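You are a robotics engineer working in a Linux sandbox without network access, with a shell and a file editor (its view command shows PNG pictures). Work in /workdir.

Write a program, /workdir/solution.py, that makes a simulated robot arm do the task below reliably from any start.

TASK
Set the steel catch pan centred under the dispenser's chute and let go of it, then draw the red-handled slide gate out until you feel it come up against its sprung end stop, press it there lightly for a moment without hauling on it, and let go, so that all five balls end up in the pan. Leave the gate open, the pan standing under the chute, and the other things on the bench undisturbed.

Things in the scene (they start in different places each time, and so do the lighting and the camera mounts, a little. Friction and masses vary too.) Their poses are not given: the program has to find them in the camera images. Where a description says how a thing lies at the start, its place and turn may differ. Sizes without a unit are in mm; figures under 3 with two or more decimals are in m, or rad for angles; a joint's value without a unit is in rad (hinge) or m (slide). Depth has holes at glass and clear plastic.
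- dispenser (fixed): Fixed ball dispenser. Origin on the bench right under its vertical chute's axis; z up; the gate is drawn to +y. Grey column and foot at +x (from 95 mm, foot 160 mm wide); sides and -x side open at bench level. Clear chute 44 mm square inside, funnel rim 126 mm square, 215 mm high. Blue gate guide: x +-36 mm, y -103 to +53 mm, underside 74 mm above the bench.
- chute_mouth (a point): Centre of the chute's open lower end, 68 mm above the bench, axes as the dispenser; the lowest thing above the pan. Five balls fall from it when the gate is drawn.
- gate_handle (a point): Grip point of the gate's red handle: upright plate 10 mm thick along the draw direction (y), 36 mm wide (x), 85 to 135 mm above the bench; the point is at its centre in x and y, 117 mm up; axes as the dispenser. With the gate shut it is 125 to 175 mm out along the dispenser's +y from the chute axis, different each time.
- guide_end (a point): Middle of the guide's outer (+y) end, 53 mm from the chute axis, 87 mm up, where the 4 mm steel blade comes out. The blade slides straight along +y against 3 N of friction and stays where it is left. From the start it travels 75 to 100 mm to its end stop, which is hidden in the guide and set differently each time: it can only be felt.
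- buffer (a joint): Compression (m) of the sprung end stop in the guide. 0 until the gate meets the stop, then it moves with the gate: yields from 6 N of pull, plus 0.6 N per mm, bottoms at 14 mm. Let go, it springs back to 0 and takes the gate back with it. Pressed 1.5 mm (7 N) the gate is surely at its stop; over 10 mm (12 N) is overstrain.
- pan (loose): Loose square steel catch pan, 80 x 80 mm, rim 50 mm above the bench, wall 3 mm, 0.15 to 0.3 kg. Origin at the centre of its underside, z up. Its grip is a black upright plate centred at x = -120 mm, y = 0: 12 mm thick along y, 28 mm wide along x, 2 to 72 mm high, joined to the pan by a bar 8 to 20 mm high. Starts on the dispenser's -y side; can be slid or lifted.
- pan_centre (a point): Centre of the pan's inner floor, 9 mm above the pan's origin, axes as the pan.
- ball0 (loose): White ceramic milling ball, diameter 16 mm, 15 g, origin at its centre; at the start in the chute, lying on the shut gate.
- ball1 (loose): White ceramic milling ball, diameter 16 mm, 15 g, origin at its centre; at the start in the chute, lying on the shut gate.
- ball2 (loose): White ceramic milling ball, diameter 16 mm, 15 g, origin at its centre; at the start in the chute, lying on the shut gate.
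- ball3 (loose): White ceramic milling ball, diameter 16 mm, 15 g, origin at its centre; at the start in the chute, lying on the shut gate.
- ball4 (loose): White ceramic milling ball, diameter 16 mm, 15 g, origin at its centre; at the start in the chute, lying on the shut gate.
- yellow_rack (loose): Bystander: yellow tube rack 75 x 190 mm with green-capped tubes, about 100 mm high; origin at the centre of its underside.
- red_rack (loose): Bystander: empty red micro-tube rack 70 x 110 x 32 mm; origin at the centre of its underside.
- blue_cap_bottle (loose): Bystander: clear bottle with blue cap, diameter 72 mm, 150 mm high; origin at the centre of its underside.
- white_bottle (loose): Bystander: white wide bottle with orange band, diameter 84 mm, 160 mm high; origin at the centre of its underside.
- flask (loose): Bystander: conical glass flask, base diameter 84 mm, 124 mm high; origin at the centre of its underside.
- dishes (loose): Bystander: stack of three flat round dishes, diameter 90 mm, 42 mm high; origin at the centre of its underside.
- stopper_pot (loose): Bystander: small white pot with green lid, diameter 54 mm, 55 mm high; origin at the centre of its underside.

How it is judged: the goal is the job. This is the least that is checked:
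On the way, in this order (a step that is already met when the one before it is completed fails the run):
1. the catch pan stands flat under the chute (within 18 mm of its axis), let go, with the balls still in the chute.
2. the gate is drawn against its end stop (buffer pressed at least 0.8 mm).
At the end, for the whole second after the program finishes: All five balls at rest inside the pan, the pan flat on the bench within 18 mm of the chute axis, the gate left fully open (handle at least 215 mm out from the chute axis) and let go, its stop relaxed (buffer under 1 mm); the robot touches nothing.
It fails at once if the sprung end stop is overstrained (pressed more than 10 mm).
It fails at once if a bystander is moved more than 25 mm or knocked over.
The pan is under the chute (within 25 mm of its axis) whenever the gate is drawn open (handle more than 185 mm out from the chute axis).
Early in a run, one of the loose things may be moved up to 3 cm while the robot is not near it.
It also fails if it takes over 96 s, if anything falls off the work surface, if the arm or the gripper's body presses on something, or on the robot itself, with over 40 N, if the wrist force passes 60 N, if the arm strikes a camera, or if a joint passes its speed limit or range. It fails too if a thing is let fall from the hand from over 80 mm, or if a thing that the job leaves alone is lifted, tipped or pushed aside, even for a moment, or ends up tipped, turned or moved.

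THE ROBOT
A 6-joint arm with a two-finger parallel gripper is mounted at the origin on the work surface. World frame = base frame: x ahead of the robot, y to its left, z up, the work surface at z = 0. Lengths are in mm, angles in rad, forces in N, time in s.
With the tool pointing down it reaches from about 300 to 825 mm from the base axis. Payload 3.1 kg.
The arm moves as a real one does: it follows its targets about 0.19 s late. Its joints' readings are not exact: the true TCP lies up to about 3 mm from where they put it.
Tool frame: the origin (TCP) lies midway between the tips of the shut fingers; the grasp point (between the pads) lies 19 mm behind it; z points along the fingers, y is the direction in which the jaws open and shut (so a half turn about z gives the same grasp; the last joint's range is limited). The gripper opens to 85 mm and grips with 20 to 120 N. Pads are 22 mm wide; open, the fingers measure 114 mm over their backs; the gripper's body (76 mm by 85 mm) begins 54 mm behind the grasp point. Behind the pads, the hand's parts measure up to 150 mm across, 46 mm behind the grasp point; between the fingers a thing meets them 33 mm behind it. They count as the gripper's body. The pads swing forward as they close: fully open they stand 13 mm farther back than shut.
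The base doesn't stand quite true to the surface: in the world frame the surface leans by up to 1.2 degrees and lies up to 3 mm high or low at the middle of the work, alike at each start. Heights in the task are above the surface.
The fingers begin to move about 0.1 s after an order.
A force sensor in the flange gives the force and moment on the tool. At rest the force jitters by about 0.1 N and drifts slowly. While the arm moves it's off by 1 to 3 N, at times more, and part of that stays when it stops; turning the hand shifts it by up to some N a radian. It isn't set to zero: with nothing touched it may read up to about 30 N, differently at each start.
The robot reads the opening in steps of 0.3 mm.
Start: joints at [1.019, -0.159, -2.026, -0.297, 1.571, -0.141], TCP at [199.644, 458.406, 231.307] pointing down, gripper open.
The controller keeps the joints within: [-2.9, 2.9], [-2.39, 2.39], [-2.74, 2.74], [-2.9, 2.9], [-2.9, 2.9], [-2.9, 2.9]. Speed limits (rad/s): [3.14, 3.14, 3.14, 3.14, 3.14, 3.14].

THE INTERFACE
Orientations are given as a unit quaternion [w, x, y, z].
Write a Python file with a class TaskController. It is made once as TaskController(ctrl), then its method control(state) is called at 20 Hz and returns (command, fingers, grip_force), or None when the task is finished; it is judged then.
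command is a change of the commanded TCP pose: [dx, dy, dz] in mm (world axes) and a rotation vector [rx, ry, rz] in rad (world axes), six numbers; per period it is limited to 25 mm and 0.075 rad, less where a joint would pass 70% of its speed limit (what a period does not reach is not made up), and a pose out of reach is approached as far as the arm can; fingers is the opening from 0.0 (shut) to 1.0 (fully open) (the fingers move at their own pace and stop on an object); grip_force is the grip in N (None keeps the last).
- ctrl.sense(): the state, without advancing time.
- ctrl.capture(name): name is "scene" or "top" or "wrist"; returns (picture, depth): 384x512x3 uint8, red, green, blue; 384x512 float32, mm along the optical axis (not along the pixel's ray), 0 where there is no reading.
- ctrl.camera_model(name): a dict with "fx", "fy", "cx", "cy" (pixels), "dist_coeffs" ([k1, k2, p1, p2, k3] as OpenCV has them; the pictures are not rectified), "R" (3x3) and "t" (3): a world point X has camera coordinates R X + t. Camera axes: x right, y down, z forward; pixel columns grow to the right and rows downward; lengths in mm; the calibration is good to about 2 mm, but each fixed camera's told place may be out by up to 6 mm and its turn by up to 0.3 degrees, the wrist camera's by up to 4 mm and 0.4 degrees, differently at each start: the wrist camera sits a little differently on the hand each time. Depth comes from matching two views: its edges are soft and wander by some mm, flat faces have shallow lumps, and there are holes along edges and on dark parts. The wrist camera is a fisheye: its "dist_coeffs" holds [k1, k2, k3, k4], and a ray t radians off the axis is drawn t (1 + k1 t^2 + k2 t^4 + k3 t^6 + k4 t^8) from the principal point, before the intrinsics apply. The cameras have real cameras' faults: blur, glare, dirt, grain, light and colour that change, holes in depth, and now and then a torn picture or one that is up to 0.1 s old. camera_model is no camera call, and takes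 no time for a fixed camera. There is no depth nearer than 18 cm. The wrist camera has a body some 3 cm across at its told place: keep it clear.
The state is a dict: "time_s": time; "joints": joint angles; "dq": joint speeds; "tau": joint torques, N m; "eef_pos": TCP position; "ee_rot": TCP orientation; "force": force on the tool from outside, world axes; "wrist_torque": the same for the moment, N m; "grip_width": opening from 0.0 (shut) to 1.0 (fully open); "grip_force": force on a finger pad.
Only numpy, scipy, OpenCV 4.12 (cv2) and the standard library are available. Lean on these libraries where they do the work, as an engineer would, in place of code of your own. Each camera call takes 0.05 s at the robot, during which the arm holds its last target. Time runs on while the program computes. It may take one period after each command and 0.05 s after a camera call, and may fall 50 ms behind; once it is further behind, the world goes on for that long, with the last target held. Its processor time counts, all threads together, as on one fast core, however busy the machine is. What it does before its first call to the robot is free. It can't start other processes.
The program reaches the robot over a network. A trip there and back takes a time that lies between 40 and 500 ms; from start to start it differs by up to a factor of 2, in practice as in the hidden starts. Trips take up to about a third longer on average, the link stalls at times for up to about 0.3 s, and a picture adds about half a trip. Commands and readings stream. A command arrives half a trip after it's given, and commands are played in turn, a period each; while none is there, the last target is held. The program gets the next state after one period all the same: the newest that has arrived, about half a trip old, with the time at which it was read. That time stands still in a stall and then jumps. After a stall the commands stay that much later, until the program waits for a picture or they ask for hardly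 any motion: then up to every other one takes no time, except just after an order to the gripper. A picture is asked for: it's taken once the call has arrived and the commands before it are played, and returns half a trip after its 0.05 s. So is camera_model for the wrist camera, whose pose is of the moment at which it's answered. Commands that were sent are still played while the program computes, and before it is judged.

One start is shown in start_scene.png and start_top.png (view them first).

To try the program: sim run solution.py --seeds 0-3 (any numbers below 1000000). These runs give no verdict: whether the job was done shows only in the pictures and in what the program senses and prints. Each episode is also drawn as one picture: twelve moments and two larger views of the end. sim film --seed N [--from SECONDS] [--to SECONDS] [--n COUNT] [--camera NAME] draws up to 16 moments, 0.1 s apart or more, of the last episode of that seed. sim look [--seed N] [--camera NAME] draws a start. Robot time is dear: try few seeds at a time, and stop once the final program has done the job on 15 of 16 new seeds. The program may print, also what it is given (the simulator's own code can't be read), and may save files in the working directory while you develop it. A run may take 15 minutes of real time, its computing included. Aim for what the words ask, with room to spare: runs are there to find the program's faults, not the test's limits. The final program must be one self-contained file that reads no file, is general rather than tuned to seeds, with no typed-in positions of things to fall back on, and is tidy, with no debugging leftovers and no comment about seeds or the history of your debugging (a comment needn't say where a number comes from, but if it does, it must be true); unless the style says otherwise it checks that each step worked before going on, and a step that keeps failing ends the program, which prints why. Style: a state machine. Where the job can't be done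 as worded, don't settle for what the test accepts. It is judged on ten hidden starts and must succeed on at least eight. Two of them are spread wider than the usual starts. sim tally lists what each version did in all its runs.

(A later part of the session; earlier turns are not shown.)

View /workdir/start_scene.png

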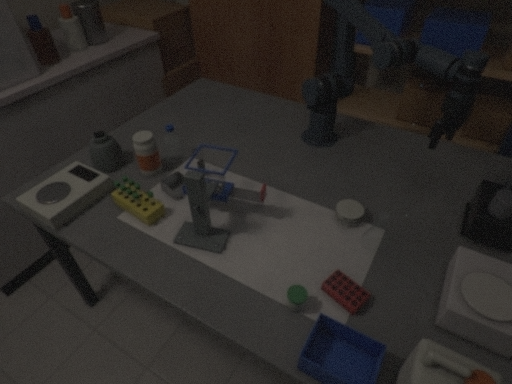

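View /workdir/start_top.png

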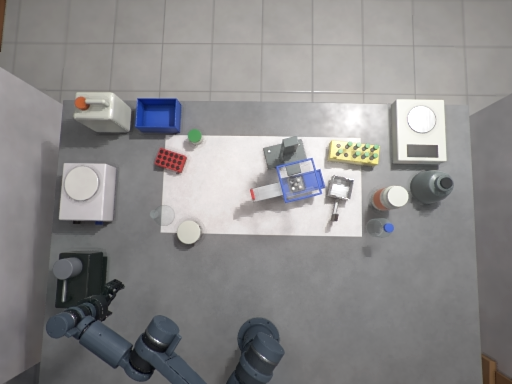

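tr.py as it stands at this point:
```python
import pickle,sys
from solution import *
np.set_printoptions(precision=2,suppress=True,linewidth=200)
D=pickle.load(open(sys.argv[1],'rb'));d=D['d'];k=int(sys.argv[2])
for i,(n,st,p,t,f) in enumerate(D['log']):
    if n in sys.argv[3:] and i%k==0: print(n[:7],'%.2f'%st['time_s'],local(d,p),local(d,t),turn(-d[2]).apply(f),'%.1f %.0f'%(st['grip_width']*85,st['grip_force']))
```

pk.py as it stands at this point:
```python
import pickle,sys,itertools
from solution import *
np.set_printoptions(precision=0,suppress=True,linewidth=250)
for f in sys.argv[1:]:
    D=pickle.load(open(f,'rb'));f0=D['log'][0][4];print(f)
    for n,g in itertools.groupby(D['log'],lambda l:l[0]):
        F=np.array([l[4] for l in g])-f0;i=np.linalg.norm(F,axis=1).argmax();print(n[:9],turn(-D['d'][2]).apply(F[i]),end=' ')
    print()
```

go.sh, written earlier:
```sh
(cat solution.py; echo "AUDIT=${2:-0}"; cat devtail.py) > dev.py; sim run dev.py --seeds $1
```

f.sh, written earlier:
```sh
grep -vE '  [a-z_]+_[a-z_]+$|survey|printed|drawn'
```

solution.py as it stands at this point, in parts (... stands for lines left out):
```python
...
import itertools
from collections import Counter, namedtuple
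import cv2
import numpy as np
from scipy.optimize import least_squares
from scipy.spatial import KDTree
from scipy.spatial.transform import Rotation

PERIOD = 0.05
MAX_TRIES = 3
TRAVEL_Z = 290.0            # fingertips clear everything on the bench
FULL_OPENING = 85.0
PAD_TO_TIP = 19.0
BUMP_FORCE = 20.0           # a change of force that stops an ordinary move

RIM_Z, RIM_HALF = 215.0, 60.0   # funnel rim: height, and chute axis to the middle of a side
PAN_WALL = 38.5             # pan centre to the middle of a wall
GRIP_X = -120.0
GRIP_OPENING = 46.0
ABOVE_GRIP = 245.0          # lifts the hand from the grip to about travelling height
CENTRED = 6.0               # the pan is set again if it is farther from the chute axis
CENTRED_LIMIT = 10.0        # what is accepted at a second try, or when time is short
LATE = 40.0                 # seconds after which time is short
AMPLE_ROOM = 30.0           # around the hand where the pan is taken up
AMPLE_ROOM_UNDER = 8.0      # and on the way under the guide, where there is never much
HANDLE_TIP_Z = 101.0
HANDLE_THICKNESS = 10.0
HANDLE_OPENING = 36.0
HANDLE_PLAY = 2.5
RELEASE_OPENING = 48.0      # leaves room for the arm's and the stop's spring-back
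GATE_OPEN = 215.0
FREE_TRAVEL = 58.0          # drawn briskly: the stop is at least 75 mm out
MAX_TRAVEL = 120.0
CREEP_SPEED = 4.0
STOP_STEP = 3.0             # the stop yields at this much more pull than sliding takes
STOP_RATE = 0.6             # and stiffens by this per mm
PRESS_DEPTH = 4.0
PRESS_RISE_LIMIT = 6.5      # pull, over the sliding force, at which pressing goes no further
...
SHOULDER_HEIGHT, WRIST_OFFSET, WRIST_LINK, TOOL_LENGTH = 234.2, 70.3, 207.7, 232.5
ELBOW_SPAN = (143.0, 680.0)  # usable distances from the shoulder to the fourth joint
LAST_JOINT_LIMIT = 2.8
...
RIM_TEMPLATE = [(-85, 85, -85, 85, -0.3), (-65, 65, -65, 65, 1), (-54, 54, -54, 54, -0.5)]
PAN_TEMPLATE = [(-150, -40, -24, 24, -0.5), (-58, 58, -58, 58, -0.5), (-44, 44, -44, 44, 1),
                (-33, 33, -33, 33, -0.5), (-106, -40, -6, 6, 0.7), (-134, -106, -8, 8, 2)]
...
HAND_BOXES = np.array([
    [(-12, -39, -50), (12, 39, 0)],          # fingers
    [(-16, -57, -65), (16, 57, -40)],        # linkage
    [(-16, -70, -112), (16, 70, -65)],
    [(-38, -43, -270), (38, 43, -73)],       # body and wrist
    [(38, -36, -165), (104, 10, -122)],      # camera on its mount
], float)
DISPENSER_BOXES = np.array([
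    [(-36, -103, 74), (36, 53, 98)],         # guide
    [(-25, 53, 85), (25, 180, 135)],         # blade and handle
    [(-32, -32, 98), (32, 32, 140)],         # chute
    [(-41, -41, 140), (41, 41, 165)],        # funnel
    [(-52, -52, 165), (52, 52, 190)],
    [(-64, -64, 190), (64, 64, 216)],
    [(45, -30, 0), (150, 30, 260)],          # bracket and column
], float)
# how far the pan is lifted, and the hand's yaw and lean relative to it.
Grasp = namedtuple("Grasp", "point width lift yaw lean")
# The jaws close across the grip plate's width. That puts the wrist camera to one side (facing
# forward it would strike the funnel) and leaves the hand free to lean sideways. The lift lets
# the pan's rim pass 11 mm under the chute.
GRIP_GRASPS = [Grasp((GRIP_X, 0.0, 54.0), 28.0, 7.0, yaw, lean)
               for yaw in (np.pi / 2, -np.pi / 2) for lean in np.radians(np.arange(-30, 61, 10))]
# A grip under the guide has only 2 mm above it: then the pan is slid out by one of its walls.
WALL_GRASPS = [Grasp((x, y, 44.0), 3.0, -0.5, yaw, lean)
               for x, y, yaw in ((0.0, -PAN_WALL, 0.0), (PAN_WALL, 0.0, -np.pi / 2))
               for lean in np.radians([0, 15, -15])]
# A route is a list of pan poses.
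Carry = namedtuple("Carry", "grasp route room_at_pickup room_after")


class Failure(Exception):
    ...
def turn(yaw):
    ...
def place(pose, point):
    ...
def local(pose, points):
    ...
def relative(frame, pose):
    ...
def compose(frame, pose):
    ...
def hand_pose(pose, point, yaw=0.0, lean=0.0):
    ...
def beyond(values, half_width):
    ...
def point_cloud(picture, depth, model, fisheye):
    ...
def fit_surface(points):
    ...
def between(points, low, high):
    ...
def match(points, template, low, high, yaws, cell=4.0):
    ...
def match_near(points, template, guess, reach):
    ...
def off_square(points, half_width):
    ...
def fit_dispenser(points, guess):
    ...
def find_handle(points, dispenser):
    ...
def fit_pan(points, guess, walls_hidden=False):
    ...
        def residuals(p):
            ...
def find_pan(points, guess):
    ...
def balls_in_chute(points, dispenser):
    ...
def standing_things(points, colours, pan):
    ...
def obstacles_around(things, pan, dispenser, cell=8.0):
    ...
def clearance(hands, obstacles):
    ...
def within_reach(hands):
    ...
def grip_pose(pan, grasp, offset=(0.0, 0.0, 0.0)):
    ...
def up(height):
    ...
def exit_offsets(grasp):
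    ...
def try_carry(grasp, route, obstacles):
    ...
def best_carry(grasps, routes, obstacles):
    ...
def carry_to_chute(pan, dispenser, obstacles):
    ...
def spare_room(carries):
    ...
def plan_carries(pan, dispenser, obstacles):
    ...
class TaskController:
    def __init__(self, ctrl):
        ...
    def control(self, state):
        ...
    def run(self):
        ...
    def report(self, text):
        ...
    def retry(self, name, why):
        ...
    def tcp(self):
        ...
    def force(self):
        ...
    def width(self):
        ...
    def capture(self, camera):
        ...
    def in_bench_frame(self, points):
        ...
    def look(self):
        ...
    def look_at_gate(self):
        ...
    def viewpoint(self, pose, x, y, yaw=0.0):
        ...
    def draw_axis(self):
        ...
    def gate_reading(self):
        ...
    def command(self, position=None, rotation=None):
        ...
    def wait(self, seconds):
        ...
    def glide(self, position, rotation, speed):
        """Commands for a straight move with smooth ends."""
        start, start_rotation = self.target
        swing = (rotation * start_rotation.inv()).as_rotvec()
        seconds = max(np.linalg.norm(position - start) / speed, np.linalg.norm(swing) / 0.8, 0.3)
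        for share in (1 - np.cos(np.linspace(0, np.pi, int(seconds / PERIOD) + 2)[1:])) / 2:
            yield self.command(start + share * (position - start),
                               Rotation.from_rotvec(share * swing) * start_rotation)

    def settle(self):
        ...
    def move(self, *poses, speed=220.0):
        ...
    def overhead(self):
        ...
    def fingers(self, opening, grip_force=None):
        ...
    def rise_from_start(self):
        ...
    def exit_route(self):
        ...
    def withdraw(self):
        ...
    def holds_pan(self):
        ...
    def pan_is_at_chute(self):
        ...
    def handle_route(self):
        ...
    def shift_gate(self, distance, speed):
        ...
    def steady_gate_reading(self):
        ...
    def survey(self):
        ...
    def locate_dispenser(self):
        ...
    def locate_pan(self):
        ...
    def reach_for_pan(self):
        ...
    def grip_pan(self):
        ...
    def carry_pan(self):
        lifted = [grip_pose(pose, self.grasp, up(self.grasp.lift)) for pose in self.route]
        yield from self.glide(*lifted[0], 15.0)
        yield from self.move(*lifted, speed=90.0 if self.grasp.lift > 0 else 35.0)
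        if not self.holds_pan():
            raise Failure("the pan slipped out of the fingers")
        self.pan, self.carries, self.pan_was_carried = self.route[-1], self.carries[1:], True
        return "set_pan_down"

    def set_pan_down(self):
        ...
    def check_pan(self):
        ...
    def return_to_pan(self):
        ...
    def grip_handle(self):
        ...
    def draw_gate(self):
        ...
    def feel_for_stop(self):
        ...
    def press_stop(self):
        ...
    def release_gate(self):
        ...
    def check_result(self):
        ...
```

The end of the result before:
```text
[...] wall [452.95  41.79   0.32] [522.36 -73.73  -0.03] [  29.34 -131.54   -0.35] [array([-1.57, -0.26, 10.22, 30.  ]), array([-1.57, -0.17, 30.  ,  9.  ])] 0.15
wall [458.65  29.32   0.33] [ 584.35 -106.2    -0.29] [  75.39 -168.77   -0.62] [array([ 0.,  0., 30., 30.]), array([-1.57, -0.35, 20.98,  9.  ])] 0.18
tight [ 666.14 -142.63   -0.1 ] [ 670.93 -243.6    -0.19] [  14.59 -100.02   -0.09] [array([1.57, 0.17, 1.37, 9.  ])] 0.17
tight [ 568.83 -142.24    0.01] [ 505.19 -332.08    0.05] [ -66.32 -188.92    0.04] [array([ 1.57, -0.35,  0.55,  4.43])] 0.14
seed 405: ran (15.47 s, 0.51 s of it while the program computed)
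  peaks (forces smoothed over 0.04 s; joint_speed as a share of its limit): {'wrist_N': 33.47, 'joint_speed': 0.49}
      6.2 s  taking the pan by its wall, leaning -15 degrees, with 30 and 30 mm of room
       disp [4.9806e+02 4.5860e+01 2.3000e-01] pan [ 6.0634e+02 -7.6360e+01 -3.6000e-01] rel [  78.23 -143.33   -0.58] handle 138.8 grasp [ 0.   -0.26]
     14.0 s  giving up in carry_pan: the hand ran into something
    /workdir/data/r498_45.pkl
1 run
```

```bash
cd /workdir; python3 tr.py data/r498_45.pkl 1 reach_for_pan grip_pan carry_pan | tail -52; sim film --seed 405 --from 11 --to 15 --n 6 --camera wrist
```

```text
reach_f 11.43 [  53.21 -172.76   26.67] [  52.98 -172.81   25.65] [ 5.58 11.17  3.04] 46.0 0
grip_pa 11.48 [  53.23 -172.76   26.53] [  52.98 -172.81   25.65] [ 5.49 11.4   2.94] 46.0 0
grip_pa 11.52 [  53.19 -172.83   26.46] [  52.98 -172.81   25.65] [ 5.52 11.18  3.23] 46.0 0
grip_pa 11.55 [  53.16 -172.88   26.41] [  52.98 -172.81   25.65] [ 5.44 11.4   3.07] 46.0 0
grip_pa 11.62 [  53.15 -172.85   26.33] [  52.98 -172.81   25.65] [ 5.78 11.22  3.13] 46.0 0
grip_pa 11.68 [  53.13 -172.86   26.29] [  52.98 -172.81   25.65] [ 5.61 11.34  2.81] 46.0 0
grip_pa 11.73 [  53.12 -172.85   26.24] [  52.98 -172.81   25.65] [ 5.54 11.43  2.98] 46.0 0
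grip_pa 11.77 [  53.12 -172.83   26.23] [  52.98 -172.81   25.65] [ 5.44 11.41  2.87] 46.0 0
grip_pa 11.83 [  53.1  -172.86   26.21] [  52.98 -172.81   25.65] [ 5.49 11.48  2.84] 38.9 0
grip_pa 11.88 [  53.11 -172.82   26.19] [  52.98 -172.81   25.65] [ 5.58 11.55  2.97] 31.4 0
grip_pa 11.93 [  53.1  -172.84   26.18] [  52.98 -172.81   25.65] [ 5.57 11.36  2.75] 24.0 0
grip_pa 11.98 [  53.1  -172.83   26.18] [  52.98 -172.81   25.65] [ 5.61 11.3   2.81] 16.6 0
grip_pa 12.03 [  53.1  -172.82   26.17] [  52.98 -172.81   25.65] [ 5.54 11.3   2.84] 9.2 0
grip_pa 12.08 [  53.79 -171.78   26.19] [  52.98 -172.81   25.65] [5.68 8.65 6.67] 2.1 49
grip_pa 12.12 [  53.9  -171.67   26.41] [  52.98 -172.81   25.65] [ 4.71 11.29  2.78] 2.1 60
grip_pa 12.18 [  53.85 -171.72   26.33] [  52.98 -172.81   25.65] [ 5.5  11.22  3.08] 2.1 60
grip_pa 12.23 [  53.85 -171.72   26.32] [  52.98 -172.81   25.65] [ 5.39 10.64  3.26] 2.1 60
grip_pa 12.28 [  53.86 -171.73   26.31] [  52.98 -172.81   25.65] [ 5.44 10.7   3.57] 2.1 60
grip_pa 12.32 [  53.86 -171.73   26.31] [  52.98 -172.81   25.65] [ 5.56 10.52  3.52] 2.1 60
carry_p 12.38 [  53.86 -171.73   26.31] [  52.98 -172.81   25.61] [ 5.6  10.79  3.69] 2.1 60
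carry_p 12.43 [  53.86 -171.72   26.31] [  52.98 -172.81   25.52] [ 5.45 10.64  3.66] 2.1 60
carry_p 12.48 [  53.86 -171.73   26.31] [  52.98 -172.81   25.4 ] [ 5.46 10.58  3.43] 2.1 60
carry_p 12.53 [  53.86 -171.73   26.32] [  52.98 -172.81   25.27] [ 5.4  10.51  3.43] 2.1 60
carry_p 12.57 [  53.86 -171.73   26.31] [  52.98 -172.81   25.18] [ 5.47 10.65  3.55] 2.1 60
carry_p 12.63 [  53.86 -171.73   26.31] [  52.98 -172.81   25.15] [ 5.54 10.44  3.57] 2.1 60
carry_p 12.68 [  53.86 -171.73   26.31] [  52.98 -172.81   25.15] [ 5.35 10.65  3.44] 2.1 60
carry_p 12.72 [  53.86 -171.73   26.31] [  52.98 -172.81   25.15] [ 5.41 10.53  3.52] 2.1 60
carry_p 12.77 [  53.86 -171.73   26.31] [  52.98 -172.81   25.15] [ 5.45 10.47  3.54] 2.1 60
carry_p 12.83 [  53.88 -171.73   26.31] [  52.98 -172.81   25.15] [ 5.97 10.34  3.58] 2.1 60
carry_p 12.88 [  53.91 -171.74   26.32] [  52.98 -172.81   25.15] [ 5.62 10.84  3.41] 2.1 60
carry_p 12.93 [  53.98 -171.78   26.25] [  52.98 -172.81   25.15] [ 5.05 10.93  5.12] 2.1 60
carry_p 12.97 [  53.99 -171.81   26.22] [  52.98 -172.9    25.15] [ 4.87 11.23  5.84] 2.1 61
carry_p 13.02 [  54.01 -171.82   26.21] [  52.98 -173.14   25.15] [ 4.84 11.52  6.5 ] 2.1 61
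carry_p 13.07 [  54.04 -171.83   26.22] [  52.98 -173.55   25.15] [ 4.84 11.35  6.52] 2.1 61
carry_p 13.12 [  54.05 -171.83   26.22] [  52.98 -174.12   25.15] [ 4.88 11.25  6.96] 2.1 61
carry_p 13.18 [  54.06 -171.84   26.21] [  52.98 -174.85   25.15] [ 4.97 11.62  7.36] 2.1 61
carry_p 13.22 [  54.06 -171.84   26.21] [  52.98 -175.74   25.15] [ 4.97 11.58  7.53] 2.1 61
carry_p 13.28 [  54.07 -171.85   26.21] [  52.98 -176.78   25.15] [ 4.86 11.45  7.61] 2.1 61
carry_p 13.32 [  54.08 -171.85   26.2 ] [  52.98 -177.97   25.15] [ 4.87 11.31  7.98] 2.1 61
carry_p 13.38 [  54.09 -171.87   26.19] [  52.98 -179.3    25.15] [ 4.91 11.55  8.92] 2.1 61
carry_p 13.43 [  54.11 -171.88   26.17] [  52.98 -180.78   25.15] [ 4.99 11.58  9.6 ] 2.1 61
carry_p 13.48 [  54.14 -171.89   26.15] [  52.98 -182.39   25.15] [ 4.64 11.62 11.26] 2.1 61
carry_p 13.53 [  54.16 -171.9    26.13] [  52.98 -184.13   25.15] [ 4.12 12.13 12.98] 2.1 62
carry_p 13.58 [  54.19 -171.92   26.12] [  52.98 -185.99   25.15] [ 2.9  12.83 15.75] 2.1 62
carry_p 13.63 [  54.17 -171.99   26.07] [  52.98 -187.97   25.15] [ 1.72 16.91 19.84] 2.1 62
carry_p 13.68 [  54.16 -172.04   26.04] [  53.06 -186.91   25.21] [ 0.06 19.13 24.  ] 2.1 63
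carry_p 13.71 [  54.15 -172.1    26.01] [  53.27 -183.99   25.37] [-1.   20.81 25.65] 2.1 63
carry_p 13.78 [  54.44 -172.68   25.96] [  53.57 -180.01   25.59] [-3.32 24.42 27.47] 2.1 63
carry_p 13.82 [  54.66 -173.21   25.92] [  53.87 -176.02   25.81] [-4.68 27.31 28.48] 2.1 63
carry_p 13.85 [  54.82 -173.51   25.91] [  54.08 -173.11   25.98] [-5.5  28.16 29.88] 2.1 64
carry_p 13.93 [  55.41 -174.88   25.89] [  54.16 -172.04   26.04] [-2.91 29.33 28.26] 2.1 63
carry_p 13.98 [  55.77 -176.04   25.9 ] [  54.16 -172.04   26.04] [-0.3  27.87 25.78] 2.1 63
picture: /workdir/pics/part_5_405.png
```

```bash
cd /workdir; python3 - <<'E'
s=open('solution.py').read()
s=s.replace("3.0, -0.5, yaw, lean)","3.0, 2.0, yaw, lean)")
s=s.replace("# A grip under the guide has only 2 mm above it: then the pan is slid out by one of its walls.","# If the grip is out of the fingers' reach under the guide, the pan is first drawn out by a wall,\n# barely lifted: there are only 2 mm between the grip and the guide.")
s=s.replace("speed=90.0 if self.grasp.lift > 0 else 35.0","speed=35.0 if self.grasp in WALL_GRASPS else 90.0")
open('solution.py','w').write(s)
E
sh go.sh 405 | sh f.sh;  python3 tr.py data/r498_45.pkl 4 carry_pan set_pan_down | head -26; python3 pk.py data/r498_45.pkl
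```

```text
seed 405: ran (73.48 s, 0.72 s of it while the program computed)
  peaks (forces smoothed over 0.04 s; joint_speed as a share of its limit): {'wrist_N': 19.83, 'joint_speed': 0.98}
      6.2 s  taking the pan by its wall, leaning -15 degrees, with 30 and 30 mm of room
       disp [4.9806e+02 4.5860e+01 2.3000e-01] pan [ 6.0634e+02 -7.6360e+01 -3.6000e-01] rel [  78.23 -143.33   -0.58] handle 138.8 grasp [ 0.   -0.26]
     22.0 s  taking the pan by its grip, leaning -20 degrees, with 30 and 9 mm of room
       disp [4.9806e+02 4.5860e+01 2.3000e-01] pan [ 6.2654e+02 -1.6613e+02 -3.6000e-01] rel [  77.85 -235.35   -0.58] handle 138.8 grasp [-1.57 -0.35]
     40.9 s  the pan stands 3.7 mm from the chute axis
     65.5 s  stop 101 mm out, pressed 4.4 mm with 5.3 N more than sliding took
     71.5 s  the handle stands 236 mm out, 97 mm from shut
     71.5 s  done
    /workdir/data/r498_45.pkl
1 run
carry_p 12.38 [  53.86 -171.73   26.31] [  52.98 -172.81   25.78] [ 5.6  10.79  3.69] 2.1 60
carry_p 12.57 [  53.86 -171.73   26.31] [  52.98 -172.81   27.51] [ 5.47 10.65  3.55] 2.1 60
carry_p 12.77 [  53.86 -171.73   26.31] [  52.98 -172.81   27.65] [ 5.46 10.46  3.54] 2.1 60
carry_p 12.97 [  53.88 -171.74   26.33] [  52.98 -172.9    27.65] [ 6.38 10.73  3.26] 2.1 60
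carry_p 13.18 [  53.45 -171.68   26.27] [  52.98 -174.85   27.65] [ 7.96 10.59  4.93] 2.1 60
carry_p 13.38 [  52.85 -171.58   26.27] [  52.98 -179.3    27.65] [ 7.53 10.77  3.83] 2.1 60
carry_p 13.58 [  52.51 -171.56   26.28] [  52.98 -185.99   27.65] [ 8.38 10.77  4.32] 2.1 60
carry_p 13.78 [  50.95 -178.66   27.84] [  52.98 -194.53   27.65] [ 5.4  11.95 -0.2 ] 2.1 60
carry_p 13.98 [  52.74 -181.61   28.62] [  52.98 -204.43   27.65] [ 1.44 24.25  3.41] 2.1 62
carry_p 14.18 [  51.1  -195.73   28.93] [  52.98 -215.1    27.65] [ 6.08 12.16 -5.87] 2.1 59
carry_p 14.37 [  50.68 -206.09   28.21] [  52.98 -225.92   27.65] [ 4.35 12.6  -4.29] 2.1 59
carry_p 14.55 [  54.68 -208.72   28.21] [  52.98 -236.28   27.65] [ 4.69 13.49 -3.54] 2.1 59
carry_p 14.76 [  54.28 -223.08   29.26] [  52.98 -245.57   27.65] [ 5.6  10.98  0.94] 2.1 60
carry_p 14.97 [  53.35 -234.76   28.42] [  52.98 -253.24   27.65] [ 5.6  11.17  0.5 ] 2.1 60
carry_p 15.18 [  53.17 -244.49   28.19] [  52.98 -258.85   27.65] [ 5.28 11.78  0.85] 2.1 60
carry_p 15.38 [  53.14 -252.21   28.13] [  52.98 -262.08   27.65] [ 5.24 11.38  0.17] 2.1 60
carry_p 15.57 [  53.13 -257.76   28.12] [  52.98 -262.81   27.65] [ 5.77 11.35  0.83] 2.1 60
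carry_p 15.78 [  53.13 -261.38   28.12] [  52.98 -262.81   27.65] [ 4.8  10.97  0.63] 2.1 60
set_pan 15.98 [  53.14 -262.46   28.13] [  52.98 -262.81   27.45] [ 5.43 11.3   0.64] 2.1 60
set_pan 16.18 [  53.16 -262.61   28.14] [  52.98 -262.81   26.65] [ 5.17 11.37  0.51] 2.1 60
set_pan 16.38 [  53.07 -262.61   27.89] [  52.98 -262.81   25.85] [ 5.27 11.24  0.24] 2.1 60
set_pan 16.57 [  52.87 -262.49   27.18] [  52.98 -262.81   25.05] [ 5.45 11.26  0.18] 2.1 60
set_pan 16.77 [  52.66 -262.36   26.34] [  52.98 -262.81   24.25] [ 5.28 10.95  1.17] 2.1 60
set_pan 16.98 [  53.35 -262.82   26.15] [  52.98 -262.81   23.45] [ 4.16 11.8   1.9 ] 2.1 60
set_pan 17.16 [  53.75 -263.07   25.87] [  52.98 -262.81   22.65] [ 3.32 12.35  4.4 ] 2.1 60
set_pan 17.38 [  54.03 -263.26   25.76] [  52.98 -262.81   25.79] [-1.41 14.88 10.87] 2.1 61
data/r498_45.pkl
survey [-0. -1. -2.] locate_di [-2.  1. -1.] locate_pa [ 3.  0. -0.] reach_for [ 4. -2.  1.] grip_pan [ 2. -3.  3.] carry_pan [-3. 16.  1.] set_pan_d [-7.  4. 10.] locate_pa [ 3. -1. -1.] reach_for [ 3. -3. -1.] grip_pan [ 2. -3. -1.] carry_pan [ 4. -5. -0.] set_pan_d [-10.  -1.  15.] check_pan [ 2. -4. -1.] grip_hand [ 3. -3. -1.] draw_gate [ 4. -4. -2.] feel_for_ [-1. -6.  4.] press_sto [-3. -9.  6.] release_g [-4. -9.  6.] check_res [-2. 13. -1.] 
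Exception ignored on flushing sys.stdout:
BrokenPipeError: [Errno 32] Broken pipe
```

```bash
cd /workdir; python3 - <<'E'
import pickle,numpy as np
np.set_printoptions(precision=2,suppress=True,linewidth=200)
L=pickle.load(open('data/r498_45.pkl','rb'))['log'];dq=np.array([abs(l[1]['dq']).max() for l in L]);i=dq.argmax()
for l in L[i-14:i+12]: print(l[0],'%.2f'%l[1]['time_s'],l[1]['joints'],l[1]['dq'],l[2],l[3])
E
```

```text
set_pan_down 20.52 [-0.42  0.4  -1.16  0.26  1.55 -0.06] [0.   0.   0.03 0.03 0.   0.  ] [ 608.34 -198.28  270.1 ] [ 608.44 -198.46  270.65]
set_pan_down 20.58 [-0.42  0.4  -1.16  0.26  1.55 -0.06] [-0.    0.    0.01  0.02  0.   -0.  ] [ 608.34 -198.29  270.54] [ 608.44 -198.46  270.65]
set_pan_down 20.63 [-0.42  0.4  -1.16  0.26  1.55 -0.06] [ 0.   -0.    0.01  0.01  0.    0.  ] [ 608.34 -198.28  270.75] [ 608.44 -198.46  270.65]
locate_pan 20.68 [-0.42  0.4  -1.15  0.26  1.55 -0.06] [-0.    0.    0.01  0.    0.    0.  ] [ 608.36 -198.29  270.91] [ 606.14 -196.65  271.38]
locate_pan 20.73 [-0.42  0.4  -1.15  0.26  1.55 -0.06] [0.   0.   0.01 0.   0.   0.  ] [ 608.38 -198.31  271.03] [ 599.6  -191.5   273.48]
locate_pan 20.78 [-0.42  0.4  -1.15  0.26  1.55 -0.06] [-0. -0.  0.  0.  0.  0.] [ 608.41 -198.31  271.11] [ 589.82 -183.8   276.62]
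locate_pan 20.83 [-0.42  0.4  -1.15  0.26  1.55 -0.06] [-0. -0.  0.  0.  0.  0.] [ 608.43 -198.33  271.17] [ 578.28 -174.72  280.32]
locate_pan 20.88 [-0.42  0.4  -1.15  0.26  1.55 -0.06] [ 0. -0.  0.  0.  0.  0.] [ 608.45 -198.33  271.21] [ 566.74 -165.63  284.03]
locate_pan 20.93 [-0.42  0.4  -1.15  0.26  1.55 -0.06] [ 0.  0.  0.  0.  0. -0.] [ 608.46 -198.33  271.24] [ 556.95 -157.93  287.17]
locate_pan 20.98 [-0.42  0.4  -1.15  0.26  1.55 -0.06] [-0.   -0.05 -0.04 -0.01  0.   -0.  ] [ 608.28 -198.29  271.39] [ 550.41 -152.78  289.26]
locate_pan 21.02 [-0.42  0.4  -1.16  0.25  1.55 -0.06] [-0.01 -0.28 -0.38 -0.29 -0.    0.  ] [ 607.34 -198.12  272.33] [ 548.12 -150.98  290.  ]
locate_pan 21.07 [-0.42  0.38 -1.19  0.23  1.55 -0.06] [-0.03 -0.59 -0.85 -0.62 -0.    0.  ] [ 604.59 -197.63  273.94] [ 548.12 -150.98  290.  ]
locate_pan 21.13 [-0.42  0.32 -1.27  0.18  1.56 -0.06] [-0.06 -0.99 -1.4  -1.01  0.04  0.05] [ 596.63 -195.55  276.65] [ 548.12 -150.98  290.  ]
locate_pan 21.17 [-0.43  0.29 -1.32  0.14  1.56 -0.06] [-0.06 -1.14 -1.57 -1.15  0.02  0.06] [ 591.11 -194.12  278.81] [ 548.12 -150.98  290.  ]
locate_pan 21.22 [-0.43  0.23 -1.4   0.08  1.56 -0.05] [ 0.11 -1.25 -1.68 -1.23  0.07  0.07] [ 582.37 -189.2   282.98] [ 548.12 -150.98  290.  ]
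locate_pan 21.27 [-0.42  0.16 -1.48  0.02  1.56 -0.05] [ 0.15 -1.2  -1.57 -1.16  0.04  0.07] [ 574.22 -180.08  287.45] [ 548.12 -150.98  290.  ]
locate_pan 21.32 [-0.41  0.1  -1.57 -0.04  1.56 -0.05] [ 0.19 -0.95 -1.22 -0.9   0.03  0.06] [ 565.72 -169.48  291.83] [ 548.12 -150.98  290.  ]
locate_pan 21.38 [-0.4   0.06 -1.62 -0.08  1.57 -0.04] [ 0.05 -0.67 -0.86 -0.63  0.59  0.05] [ 560.9  -159.92  294.07] [ 548.12 -150.98  290.  ]
locate_pan 21.43 [-0.4   0.03 -1.66 -0.11  1.57 -0.04] [-0.01 -0.38 -0.53 -0.39 -0.12  0.03] [ 555.45 -157.9   295.2 ] [ 548.12 -150.98  290.  ]
locate_pan 21.46 [-0.4   0.02 -1.67 -0.12  1.57 -0.04] [ 0.01 -0.3  -0.42 -0.31 -0.1   0.02] [ 553.59 -157.78  295.27] [ 548.12 -150.98  290.  ]
locate_pan 21.53 [-0.4   0.01 -1.69 -0.13  1.57 -0.04] [ 0.02 -0.14 -0.21 -0.18  0.03  0.02] [ 550.7  -156.    295.21] [ 548.12 -150.98  290.  ]
locate_pan 21.54 [-0.4   0.   -1.69 -0.14  1.57 -0.04] [ 0.02 -0.13 -0.2  -0.17  0.02  0.01] [ 550.55 -155.77  295.17] [ 548.12 -150.98  290.  ]
locate_pan 21.62 [-0.4  -0.   -1.71 -0.15  1.57 -0.04] [ 0.01 -0.04 -0.11 -0.08  0.01  0.01] [ 549.39 -153.95  293.88] [ 548.12 -150.98  290.  ]
locate_pan 21.68 [-0.4  -0.   -1.71 -0.15  1.57 -0.04] [ 0.01 -0.02 -0.07 -0.05  0.01  0.  ] [ 548.85 -153.24  292.72] [ 548.12 -150.98  290.  ]
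locate_pan 21.73 [-0.4  -0.   -1.71 -0.15  1.57 -0.04] [ 0.01 -0.01 -0.05 -0.03  0.01  0.  ] [ 548.63 -152.66  292.03] [ 548.12 -150.98  290.  ]
locate_pan 21.78 [-0.39 -0.   -1.72 -0.15  1.57 -0.04] [ 0.01 -0.01 -0.03 -0.02  0.    0.  ] [ 548.52 -152.26  291.56] [ 548.12 -150.98  290.  ]
```

```bash
cd /workdir; python3 - <<'E'
import pickle,numpy as np,glob,os
np.set_printoptions(precision=2,suppress=True,linewidth=200)
for f in sorted(glob.glob('data/r*.pkl'),key=os.path.getmtime)[-4:]:
  L=pickle.load(open(f,'rb'))['log'];q=np.array([l[1]['joints'] for l in L]);dq=np.array([l[1]['dq'] for l in L]);t=np.array([l[1]['time_s'] for l in L]);dt=np.diff(t)[:,None]
  e=abs(np.diff(q,axis=0)-(dq[1:]+dq[:-1])/2*dt)*(dt<.08);a=abs(dq[1:-1]-(dq[2:]+dq[:-2])/2);print(f)
  for i in np.argsort(-a.max(1))[:5]: print(' ',L[i+1][0],'%.2f'%t[i+1],dq[i+1],a[i],L[i+1][4]-L[i][4],L[i+1][1]['tau'])
E
```

```text
data/r456_15.pkl
  check_result 72.83 [-0.28 -0.27 -0.17  0.1  -0.55 -0.3 ] [0.05 0.01 0.01 0.   0.57 0.01] [ 0.78 -0.73  0.76] [ -0.43 -14.75  12.1   -1.62   0.84  -0.92]
  locate_pan 5.55 [-0.29  0.01  0.01  0.    0.42 -0.31] [0.07 0.02 0.   0.01 0.41 0.02] [-0.48  2.06 -0.31] [-8.42  0.22 28.86 -8.01  0.82 -0.93]
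  grip_pan 14.78 [-0.01 -0.   -0.    0.01 -0.29  0.  ] [0.01 0.02 0.01 0.   0.36 0.03] [-1.75  0.39  0.85] [  3.46 -14.27  17.49  -7.38  -0.61   0.99]
  locate_pan 6.92 [-0.18  0.29  0.28 -0.    0.29 -0.26] [0.02 0.   0.   0.01 0.31 0.  ] [-0.07 -1.25  0.19] [ -2.38 -11.65  28.16  -7.24   0.87  -0.92]
  check_result 72.88 [-0.19 -0.2  -0.13  0.07  0.01 -0.22] [0.02 0.01 0.   0.   0.31 0.  ] [-1.08  0.99  0.19] [ -4.12 -13.21  12.04  -1.67   0.72  -0.91]
data/r477_-141.pkl
  check_result 54.20 [-0.41  0.14  0.08 -0.06 -0.6  -0.43] [0.11 0.02 0.01 0.01 0.82 0.03] [-0.23  0.19  0.64] [ 0.12 -2.07 27.7  -7.01  0.84 -0.92]
  check_result 54.22 [-0.4   0.11  0.06 -0.04  0.43 -0.4 ] [0.05 0.01 0.   0.01 0.74 0.04] [0.27 0.24 0.33] [-1.24 -2.18 28.13 -7.18  0.88 -0.91]
  locate_pan 5.66 [-0.2   0.25  0.16 -0.09  0.58  0.11] [0.05 0.01 0.01 0.   0.62 0.05] [0.22 1.08 0.02] [-10.51   0.85  29.32  -7.53   0.81   0.92]
  check_pan 24.21 [ 0.25 -0.23 -0.05  0.16  0.52  0.29] [0.1  0.03 0.01 0.   0.49 0.01] [ 2.62  6.33 -0.99] [-1.84 -4.86 12.11 -1.89 -0.33  0.91]
  locate_pan 5.68 [-0.29  0.32  0.21 -0.12 -0.07  0.12] [0.04 0.03 0.03 0.   0.38 0.02] [ 0.32 -0.81  0.24] [-7.64  0.69 28.75 -7.35  0.1   0.91]
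data/r618_-43.pkl
  grip_handle 55.98 [ 0.01  0.   -0.   -0.01  0.28 -0.  ] [0.04 0.   0.   0.   0.39 0.01] [-0.82  1.91 -0.05] [  3.87 -14.64  24.1   -1.65   0.6    0.89]
  grip_handle 56.02 [ 0.08  0.   -0.   -0.02 -0.23  0.02] [0.08 0.01 0.   0.02 0.39 0.01] [ 1.17 -1.98 -2.59] [  3.87 -14.59  24.14  -1.65   0.32   0.9 ]
  locate_pan 6.88 [-0.35  0.13  0.11 -0.   -0.27 -0.01] [0.01 0.01 0.01 0.   0.37 0.01] [ 0.2  -1.22  0.64] [-0.92 -8.55 28.01 -5.75  0.84 -0.91]
  locate_pan 6.92 [-0.28  0.11  0.1  -0.    0.2  -0.02] [0.01 0.01 0.01 0.   0.35 0.  ] [ 0.18  1.36 -0.26] [-2.07 -8.43 28.58 -6.04  0.88 -0.91]
  check_result 78.78 [-0.24 -0.12 -0.12 -0.01 -0.36 -0.26] [0.01 0.01 0.03 0.   0.33 0.01] [-2.47  8.77  1.24] [-10.9  -29.    10.76  -2.51  -0.44  -0.93]
data/r498_45.pkl
  locate_pan 21.38 [ 0.05 -0.67 -0.86 -0.63  0.59  0.05] [0.04 0.   0.01 0.02 0.63 0.  ] [0.55 3.67 0.53] [ -2.05 -22.51  13.36  -7.21   0.68   0.89]
  check_result 71.08 [-0.4  -0.17 -0.11  0.06  0.45 -0.39] [0.05 0.01 0.01 0.01 0.45 0.02] [ 0.31 -0.81  0.68] [ -0.85 -18.08  12.06  -1.66   0.53  -0.91]
  check_result 70.44 [-0.25 -0.24 -0.23  0.04 -0.41 -0.28] [0.   0.   0.02 0.02 0.44 0.01] [-6.5  12.08 -1.19] [-10.15 -24.6   11.31  -1.64  -0.93  -0.94]
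  carry_pan 14.07 [-0.04  0.08  0.08 -0.16 -0.33 -0.32] [0.07 0.04 0.01 0.2  0.4  0.3 ] [ 7.51 -6.19 -4.86] [-13.47 -21.34  31.28  -3.33  -1.34  -1.72]
  locate_pan 21.43 [-0.01 -0.38 -0.53 -0.39 -0.12  0.03] [0.04 0.1  0.12 0.08 0.36 0.01] [ 0.87 -3.99 -0.9 ] [  4.28 -25.24  12.79  -7.08   0.66   0.91]
```

```bash
cd /workdir; python3 - <<'E'
s=open('solution.py').read()
def rep(a,b):
    global s
    assert s.count(a)==1,a
    s=s.replace(a,b)
rep('''        seconds = max(np.linalg.norm(position - start) / speed, np.linalg.norm(swing) / 0.8, 0.3)
''','''        distance, angle = np.linalg.norm(position - start), np.linalg.norm(swing)
        ramp = np.pi * np.sqrt(max(distance / ACCELERATION, angle / TURN_ACCELERATION) / 2)
        seconds = max(distance / speed, angle / TURN_SPEED, ramp, 0.3)
''')
rep("BUMP_FORCE =","ACCELERATION = 700.0\nTURN_SPEED, TURN_ACCELERATION = 0.8, 3.0\nBUMP_FORCE =")
rep("3.0, 2.0, yaw, lean)","3.0, 1.2, yaw, lean)")
rep("speed=35.0 if","speed=25.0 if")
open('solution.py','w').write(s)
E
sh go.sh 405 | sh f.sh;  python3 tr.py data/r498_45.pkl 5 carry_pan 2>/dev/null | head -20; python3 pk.py data/r498_45.pkl
```

```text
seed 405: ran (76.43 s, 0.47 s of it while the program computed)
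  peaks (forces smoothed over 0.04 s; joint_speed as a share of its limit): {'wrist_N': 15.74, 'joint_speed': 0.34}
      6.6 s  taking the pan by its wall, leaning -15 degrees, with 30 and 30 mm of room
       disp [4.9808e+02 4.5850e+01 2.3000e-01] pan [ 6.0628e+02 -7.6320e+01 -3.6000e-01] rel [  77.84 -143.43   -0.58] handle 138.5 grasp [ 0.   -0.26]
     24.0 s  taking the pan by its grip, leaning -20 degrees, with 30 and 9 mm of room
       disp [4.9808e+02 4.5850e+01 2.3000e-01] pan [ 6.2623e+02 -1.6617e+02 -3.5000e-01] rel [  77.   -235.46   -0.58] handle 138.5 grasp [-1.57 -0.35]
     43.2 s  the pan stands 3.1 mm from the chute axis
     68.3 s  stop 101 mm out, pressed 4.3 mm with 5.2 N more than sliding took
     74.5 s  the handle stands 236 mm out, 97 mm from shut
     74.5 s  done
    /workdir/data/r498_45.pkl
1 run
carry_p 13.32 [  53.52 -171.52   26.19] [  52.53 -172.86   26.25] [ 5.52 10.    3.85] 2.1 60
carry_p 13.58 [  53.51 -171.52   26.19] [  52.53 -172.86   26.85] [ 5.62 10.2   3.69] 2.1 60
carry_p 13.82 [  53.53 -171.52   26.19] [  52.53 -172.9    26.85] [ 5.97 10.49  3.7 ] 2.1 60
carry_p 14.07 [  53.52 -171.54   26.26] [  52.53 -174.35   26.85] [ 6.82 10.73  3.75] 2.1 60
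carry_p 14.32 [  52.93 -171.72   26.13] [  52.53 -177.81   26.85] [ 8.36 12.62  5.11] 2.1 61
carry_p 14.55 [  51.98 -172.71   26.04] [  52.53 -183.12   26.85] [ 8.22 15.02  8.61] 2.1 61
carry_p 14.83 [  50.48 -180.17   27.28] [  52.53 -190.02   26.85] [ 4.63 11.93  0.17] 2.1 60
carry_p 15.07 [  51.55 -184.35   26.56] [  52.53 -198.21   26.85] [ 3.65 15.3  -0.69] 2.1 60
carry_p 15.32 [  52.5  -192.06   26.95] [  52.53 -207.31   26.85] [ 5.24 13.39 -2.17] 2.1 59
carry_p 15.57 [  52.23 -201.55   27.24] [  52.53 -216.89   26.85] [ 5.79 12.31 -1.55] 2.1 59
carry_p 15.81 [  52.25 -210.28   27.39] [  52.53 -226.52   26.85] [ 4.83 11.74 -0.59] 2.1 60
carry_p 16.08 [  52.69 -220.2    27.44] [  52.53 -235.75   26.85] [ 5.45 11.74  0.2 ] 2.1 60
carry_p 16.32 [  52.66 -228.88   27.26] [  52.53 -244.16   26.85] [ 5.39 11.58  0.55] 2.1 60
carry_p 16.57 [  52.64 -237.84   27.2 ] [  52.53 -251.35   26.85] [ 5.51 11.46 -0.1 ] 2.1 60
carry_p 16.82 [  52.64 -245.92   27.2 ] [  52.53 -256.99   26.85] [ 4.89 11.35  0.07] 2.1 60
carry_p 17.07 [  52.63 -252.71   27.19] [  52.53 -260.84   26.85] [ 5.24 11.15  0.54] 2.1 60
carry_p 17.33 [  52.63 -258.18   27.2 ] [  52.53 -262.7    26.85] [ 5.48 11.25  0.41] 2.1 60
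carry_p 17.58 [  52.63 -261.38   27.2 ] [  52.53 -262.86   26.85] [ 4.99 11.01  0.11] 2.1 60
carry_p 31.56 [ -19.78 -164.8    36.77] [ -19.86 -164.33   36.81] [4.32 8.94 3.91] 27.0 59
carry_p 31.82 [ -19.79 -164.8    36.77] [ -19.86 -164.33   41.7 ] [4.14 8.75 4.15] 27.0 59
data/r498_45.pkl
survey [-0. -1. -1.] locate_di [ 1. -2. -0.] locate_pa [3. 7. 0.] reach_for [ 3. -2. -0.] grip_pan [ 5.  4. -0.] carry_pan [5. 3. 5.] set_pan_d [-6.  5. 11.] locate_pa [ 3. -2. -1.] reach_for [ 2. -4. -1.] grip_pan [ 2. -3. -1.] carry_pan [ 3. -3. -4.] set_pan_d [-8. -1. 12.] check_pan [ 2. -4. -1.] grip_hand [ 4. -3. -2.] draw_gate [ 5. -4. -1.] feel_for_ [ 0. -7.  4.] press_sto [-2. -9.  5.] release_g [-2. -9.  5.] check_res [ 2.  1. -1.]
```

```bash
cd /workdir; awk 'length>112' solution.py; md5sum solution.py; for r in 500-503 504-507; do sim run solution.py --seeds $r | grep -vE '  [a-z_]+_[a-z_]+$|survey|printed'; done
```

```text
1b96d1176ce2699aa3eabc6e6dce5bab  solution.py
seed 500: ran (71.89 s, 0.31 s of it while the program computed)
  peaks (forces smoothed over 0.04 s; joint_speed as a share of its limit): {'wrist_N': 11.01, 'joint_speed': 0.46}
      7.7 s  taking the pan by its grip, leaning 0 degrees, with 30 and 9 mm of room
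     26.6 s  the pan stands 6.5 mm from the chute axis
     26.6 s  the pan is off centre
     41.2 s  the pan stands 0.9 mm from the chute axis
     63.9 s  stop 92 mm out, pressed 4.2 mm with 5.3 N more than sliding took
     70.1 s  the handle stands 244 mm out, 89 mm from shut
     70.1 s  done
seed 501: ran (59.33 s, 0.23 s of it while the program computed)
  peaks (forces smoothed over 0.04 s; joint_speed as a share of its limit): {'wrist_N': 10.5, 'joint_speed': 0.47}
      7.8 s  taking the pan by its grip, leaning 0 degrees, with 30 and 9 mm of room
     26.9 s  the pan stands 5.9 mm from the chute axis
     51.2 s  stop 98 mm out, pressed 4.1 mm with 5.0 N more than sliding took
     57.4 s  the handle stands 248 mm out, 96 mm from shut
     57.4 s  done
seed 502: ran (73.74 s, 0.41 s of it while the program computed)
  peaks (forces smoothed over 0.04 s; joint_speed as a share of its limit): {'wrist_N': 11.7, 'joint_speed': 0.51}
      7.0 s  taking the pan by its grip, leaning 40 degrees, with 30 and 10 mm of room
     28.2 s  the pan stands 6.6 mm from the chute axis
     28.2 s  the pan is off centre
     44.3 s  the pan stands 0.9 mm from the chute axis
     65.7 s  stop 86 mm out, pressed 4.4 mm with 5.5 N more than sliding took
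     71.8 s  the handle stands 224 mm out, 84 mm from shut
     71.8 s  done
seed 503: ran (55.9 s, 0.23 s of it while the program computed)
  peaks (forces smoothed over 0.04 s; joint_speed as a share of its limit): {'wrist_N': 17.28, 'joint_speed': 0.39}
      7.6 s  taking the pan by its grip, leaning 0 degrees, with 29 and 9 mm of room
     28.7 s  the pan stands 4.5 mm from the chute axis
     47.7 s  stop 79 mm out, pressed 4.4 mm with 5.5 N more than sliding took
     54.0 s  the handle stands 228 mm out, 75 mm from shut
     54.0 s  done
seed 500 drawn, picture: /workdir/pics/film_61_500.png
seed 501 drawn, picture: /workdir/pics/film_61_501.png
seed 502 drawn, picture: /workdir/pics/film_61_502.png
seed 503 drawn, picture: /workdir/pics/film_61_503.png
4 run
seed 504: ran (53.37 s, 0.31 s of it while the program computed)
  peaks (forces smoothed over 0.04 s; joint_speed as a share of its limit): {'wrist_N': 12.09, 'joint_speed': 0.53}
      6.6 s  taking the pan by its grip, leaning 30 degrees, with 30 and 9 mm of room
     26.6 s  the pan stands 1.8 mm from the chute axis
     45.4 s  stop 78 mm out, pressed 4.4 mm with 5.2 N more than sliding took
     51.5 s  the handle stands 248 mm out, 81 mm from shut
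     51.5 s  done
seed 505: ran (53.78 s, 0.25 s of it while the program computed)
  peaks (forces smoothed over 0.04 s; joint_speed as a share of its limit): {'wrist_N': 9.59, 'joint_speed': 0.49}
      6.5 s  taking the pan by its grip, leaning 0 degrees, with 30 and 9 mm of room
     25.5 s  the pan stands 4.6 mm from the chute axis
     46.1 s  stop 85 mm out, pressed 4.2 mm with 5.3 N more than sliding took
     52.1 s  the handle stands 236 mm out, 80 mm from shut
     52.1 s  done
seed 506: ran (56.01 s, 0.33 s of it while the program computed)
  peaks (forces smoothed over 0.04 s; joint_speed as a share of its limit): {'wrist_N': 9.67, 'joint_speed': 0.48}
      7.6 s  taking the pan by its grip, leaning 0 degrees, with 30 and 9 mm of room
     27.0 s  the pan stands 4.8 mm from the chute axis
     48.2 s  stop 87 mm out, pressed 4.0 mm with 5.7 N more than sliding took
     54.2 s  the handle stands 236 mm out, 86 mm from shut
     54.2 s  done
seed 507: ran (52.43 s, 0.26 s of it while the program computed)
  peaks (forces smoothed over 0.04 s; joint_speed as a share of its limit): {'wrist_N': 10.73, 'joint_speed': 0.51}
      6.6 s  taking the pan by its grip, leaning 0 degrees, with 30 and 9 mm of room
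     25.1 s  the pan stands 2.2 mm from the chute axis
     44.6 s  stop 81 mm out, pressed 4.4 mm with 5.9 N more than sliding took
     50.6 s  the handle stands 226 mm out, 79 mm from shut
     50.6 s  done
seed 504 drawn, picture: /workdir/pics/film_65_504.png
seed 505 drawn, picture: /workdir/pics/film_65_505.png
seed 506 drawn, picture: /workdir/pics/film_65_506.png
seed 507 drawn, picture: /workdir/pics/film_65_507.png
4 run
```

```bash
cd /workdir; for r in 508-511 512-515; do sim run solution.py --seeds $r | grep -vE '  [a-z_]+_[a-z_]+$|survey|printed'; done
```

```text
seed 508: ran (56.62 s, 0.23 s of it while the program computed)
  peaks (forces smoothed over 0.04 s; joint_speed as a share of its limit): {'wrist_N': 9.09, 'joint_speed': 0.4}
      6.9 s  taking the pan by its grip, leaning 0 degrees, with 30 and 9 mm of room
     26.6 s  the pan stands 2.5 mm from the chute axis
     48.9 s  stop 93 mm out, pressed 4.4 mm with 5.5 N more than sliding took
     54.9 s  the handle stands 236 mm out, 89 mm from shut
     54.9 s  done
seed 509: ran (61.4 s, 0.38 s of it while the program computed)
  peaks (forces smoothed over 0.04 s; joint_speed as a share of its limit): {'wrist_N': 10.91, 'joint_speed': 0.5}
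      7.5 s  taking the pan by its grip, leaning 20 degrees, with 30 and 9 mm of room
     29.6 s  the pan stands 2.5 mm from the chute axis
     53.2 s  stop 94 mm out, pressed 4.4 mm with 5.3 N more than sliding took
     59.5 s  the handle stands 228 mm out, 95 mm from shut
     59.5 s  done
seed 510: ran (56.32 s, 0.24 s of it while the program computed)
  peaks (forces smoothed over 0.04 s; joint_speed as a share of its limit): {'wrist_N': 9.25, 'joint_speed': 0.36}
      7.2 s  taking the pan by its grip, leaning -10 degrees, with 24 and 9 mm of room
     25.7 s  the pan stands 3.0 mm from the chute axis
     48.6 s  stop 94 mm out, pressed 4.2 mm with 5.6 N more than sliding took
     54.6 s  the handle stands 223 mm out, 90 mm from shut
     54.6 s  done
seed 511: ran (54.52 s, 0.27 s of it while the program computed)
  peaks (forces smoothed over 0.04 s; joint_speed as a share of its limit): {'wrist_N': 10.2, 'joint_speed': 0.49}
      7.5 s  taking the pan by its grip, leaning 0 degrees, with 30 and 9 mm of room
     27.3 s  the pan stands 3.9 mm from the chute axis
     46.3 s  stop 78 mm out, pressed 4.0 mm with 5.0 N more than sliding took
     52.5 s  the handle stands 238 mm out, 76 mm from shut
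     52.5 s  done
seed 508 drawn, picture: /workdir/pics/film_69_508.png
seed 509 drawn, picture: /workdir/pics/film_69_509.png
seed 510 drawn, picture: /workdir/pics/film_69_510.png
seed 511 drawn, picture: /workdir/pics/film_69_511.png
4 run
seed 512: ran (60.45 s, 0.25 s of it while the program computed)
  peaks (forces smoothed over 0.04 s; joint_speed as a share of its limit): {'wrist_N': 9.78, 'joint_speed': 0.47}
      7.1 s  taking the pan by its grip, leaning 0 degrees, with 30 and 9 mm of room
     27.9 s  the pan stands 5.0 mm from the chute axis
     52.6 s  stop 100 mm out, pressed 4.4 mm with 5.7 N more than sliding took
     58.6 s  the handle stands 230 mm out, 97 mm from shut
     58.6 s  done
seed 513: ran (54.98 s, 0.21 s of it while the program computed)
  peaks (forces smoothed over 0.04 s; joint_speed as a share of its limit): {'wrist_N': 10.95, 'joint_speed': 0.39}
      6.5 s  taking the pan by its grip, leaning 0 degrees, with 30 and 9 mm of room
     24.7 s  the pan stands 4.1 mm from the chute axis
     47.2 s  stop 91 mm out, pressed 4.4 mm with 5.6 N more than sliding took
     53.2 s  the handle stands 241 mm out, 91 mm from shut
     53.2 s  done
seed 514: ran (69.45 s, 0.31 s of it while the program computed)
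  peaks (forces smoothed over 0.04 s; joint_speed as a share of its limit): {'wrist_N': 10.44, 'joint_speed': 0.46}
      6.8 s  taking the pan by its grip, leaning 10 degrees, with 30 and 5 mm of room
     25.8 s  the pan stands 6.2 mm from the chute axis
     25.8 s  the pan is off centre
     40.4 s  the pan stands 2.0 mm from the chute axis
     61.4 s  stop 88 mm out, pressed 4.4 mm with 5.7 N more than sliding took
     67.7 s  the handle stands 245 mm out, 86 mm from shut
     67.7 s  done
seed 515: ran (80.21 s, 0.31 s of it while the program computed)
  peaks (forces smoothed over 0.04 s; joint_speed as a share of its limit): {'wrist_N': 10.82, 'joint_speed': 0.38}
      7.3 s  taking the pan by its grip, leaning 0 degrees, with 30 and 9 mm of room
     13.7 s  the pan has moved
     16.2 s  taking the pan by its grip, leaning 0 degrees, with 30 and 9 mm of room
     35.4 s  the pan stands 6.9 mm from the chute axis
     35.4 s  the pan is off centre
     51.1 s  the pan stands 1.4 mm from the chute axis
     72.1 s  stop 85 mm out, pressed 4.1 mm with 6.0 N more than sliding took
     78.3 s  the handle stands 244 mm out, 82 mm from shut
     78.3 s  done
seed 512 drawn, picture: /workdir/pics/film_73_512.png
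seed 513 drawn, picture: /workdir/pics/film_73_513.png
seed 514 drawn, picture: /workdir/pics/film_73_514.png
seed 515 drawn, picture: /workdir/pics/film_73_515.png
4 run
```

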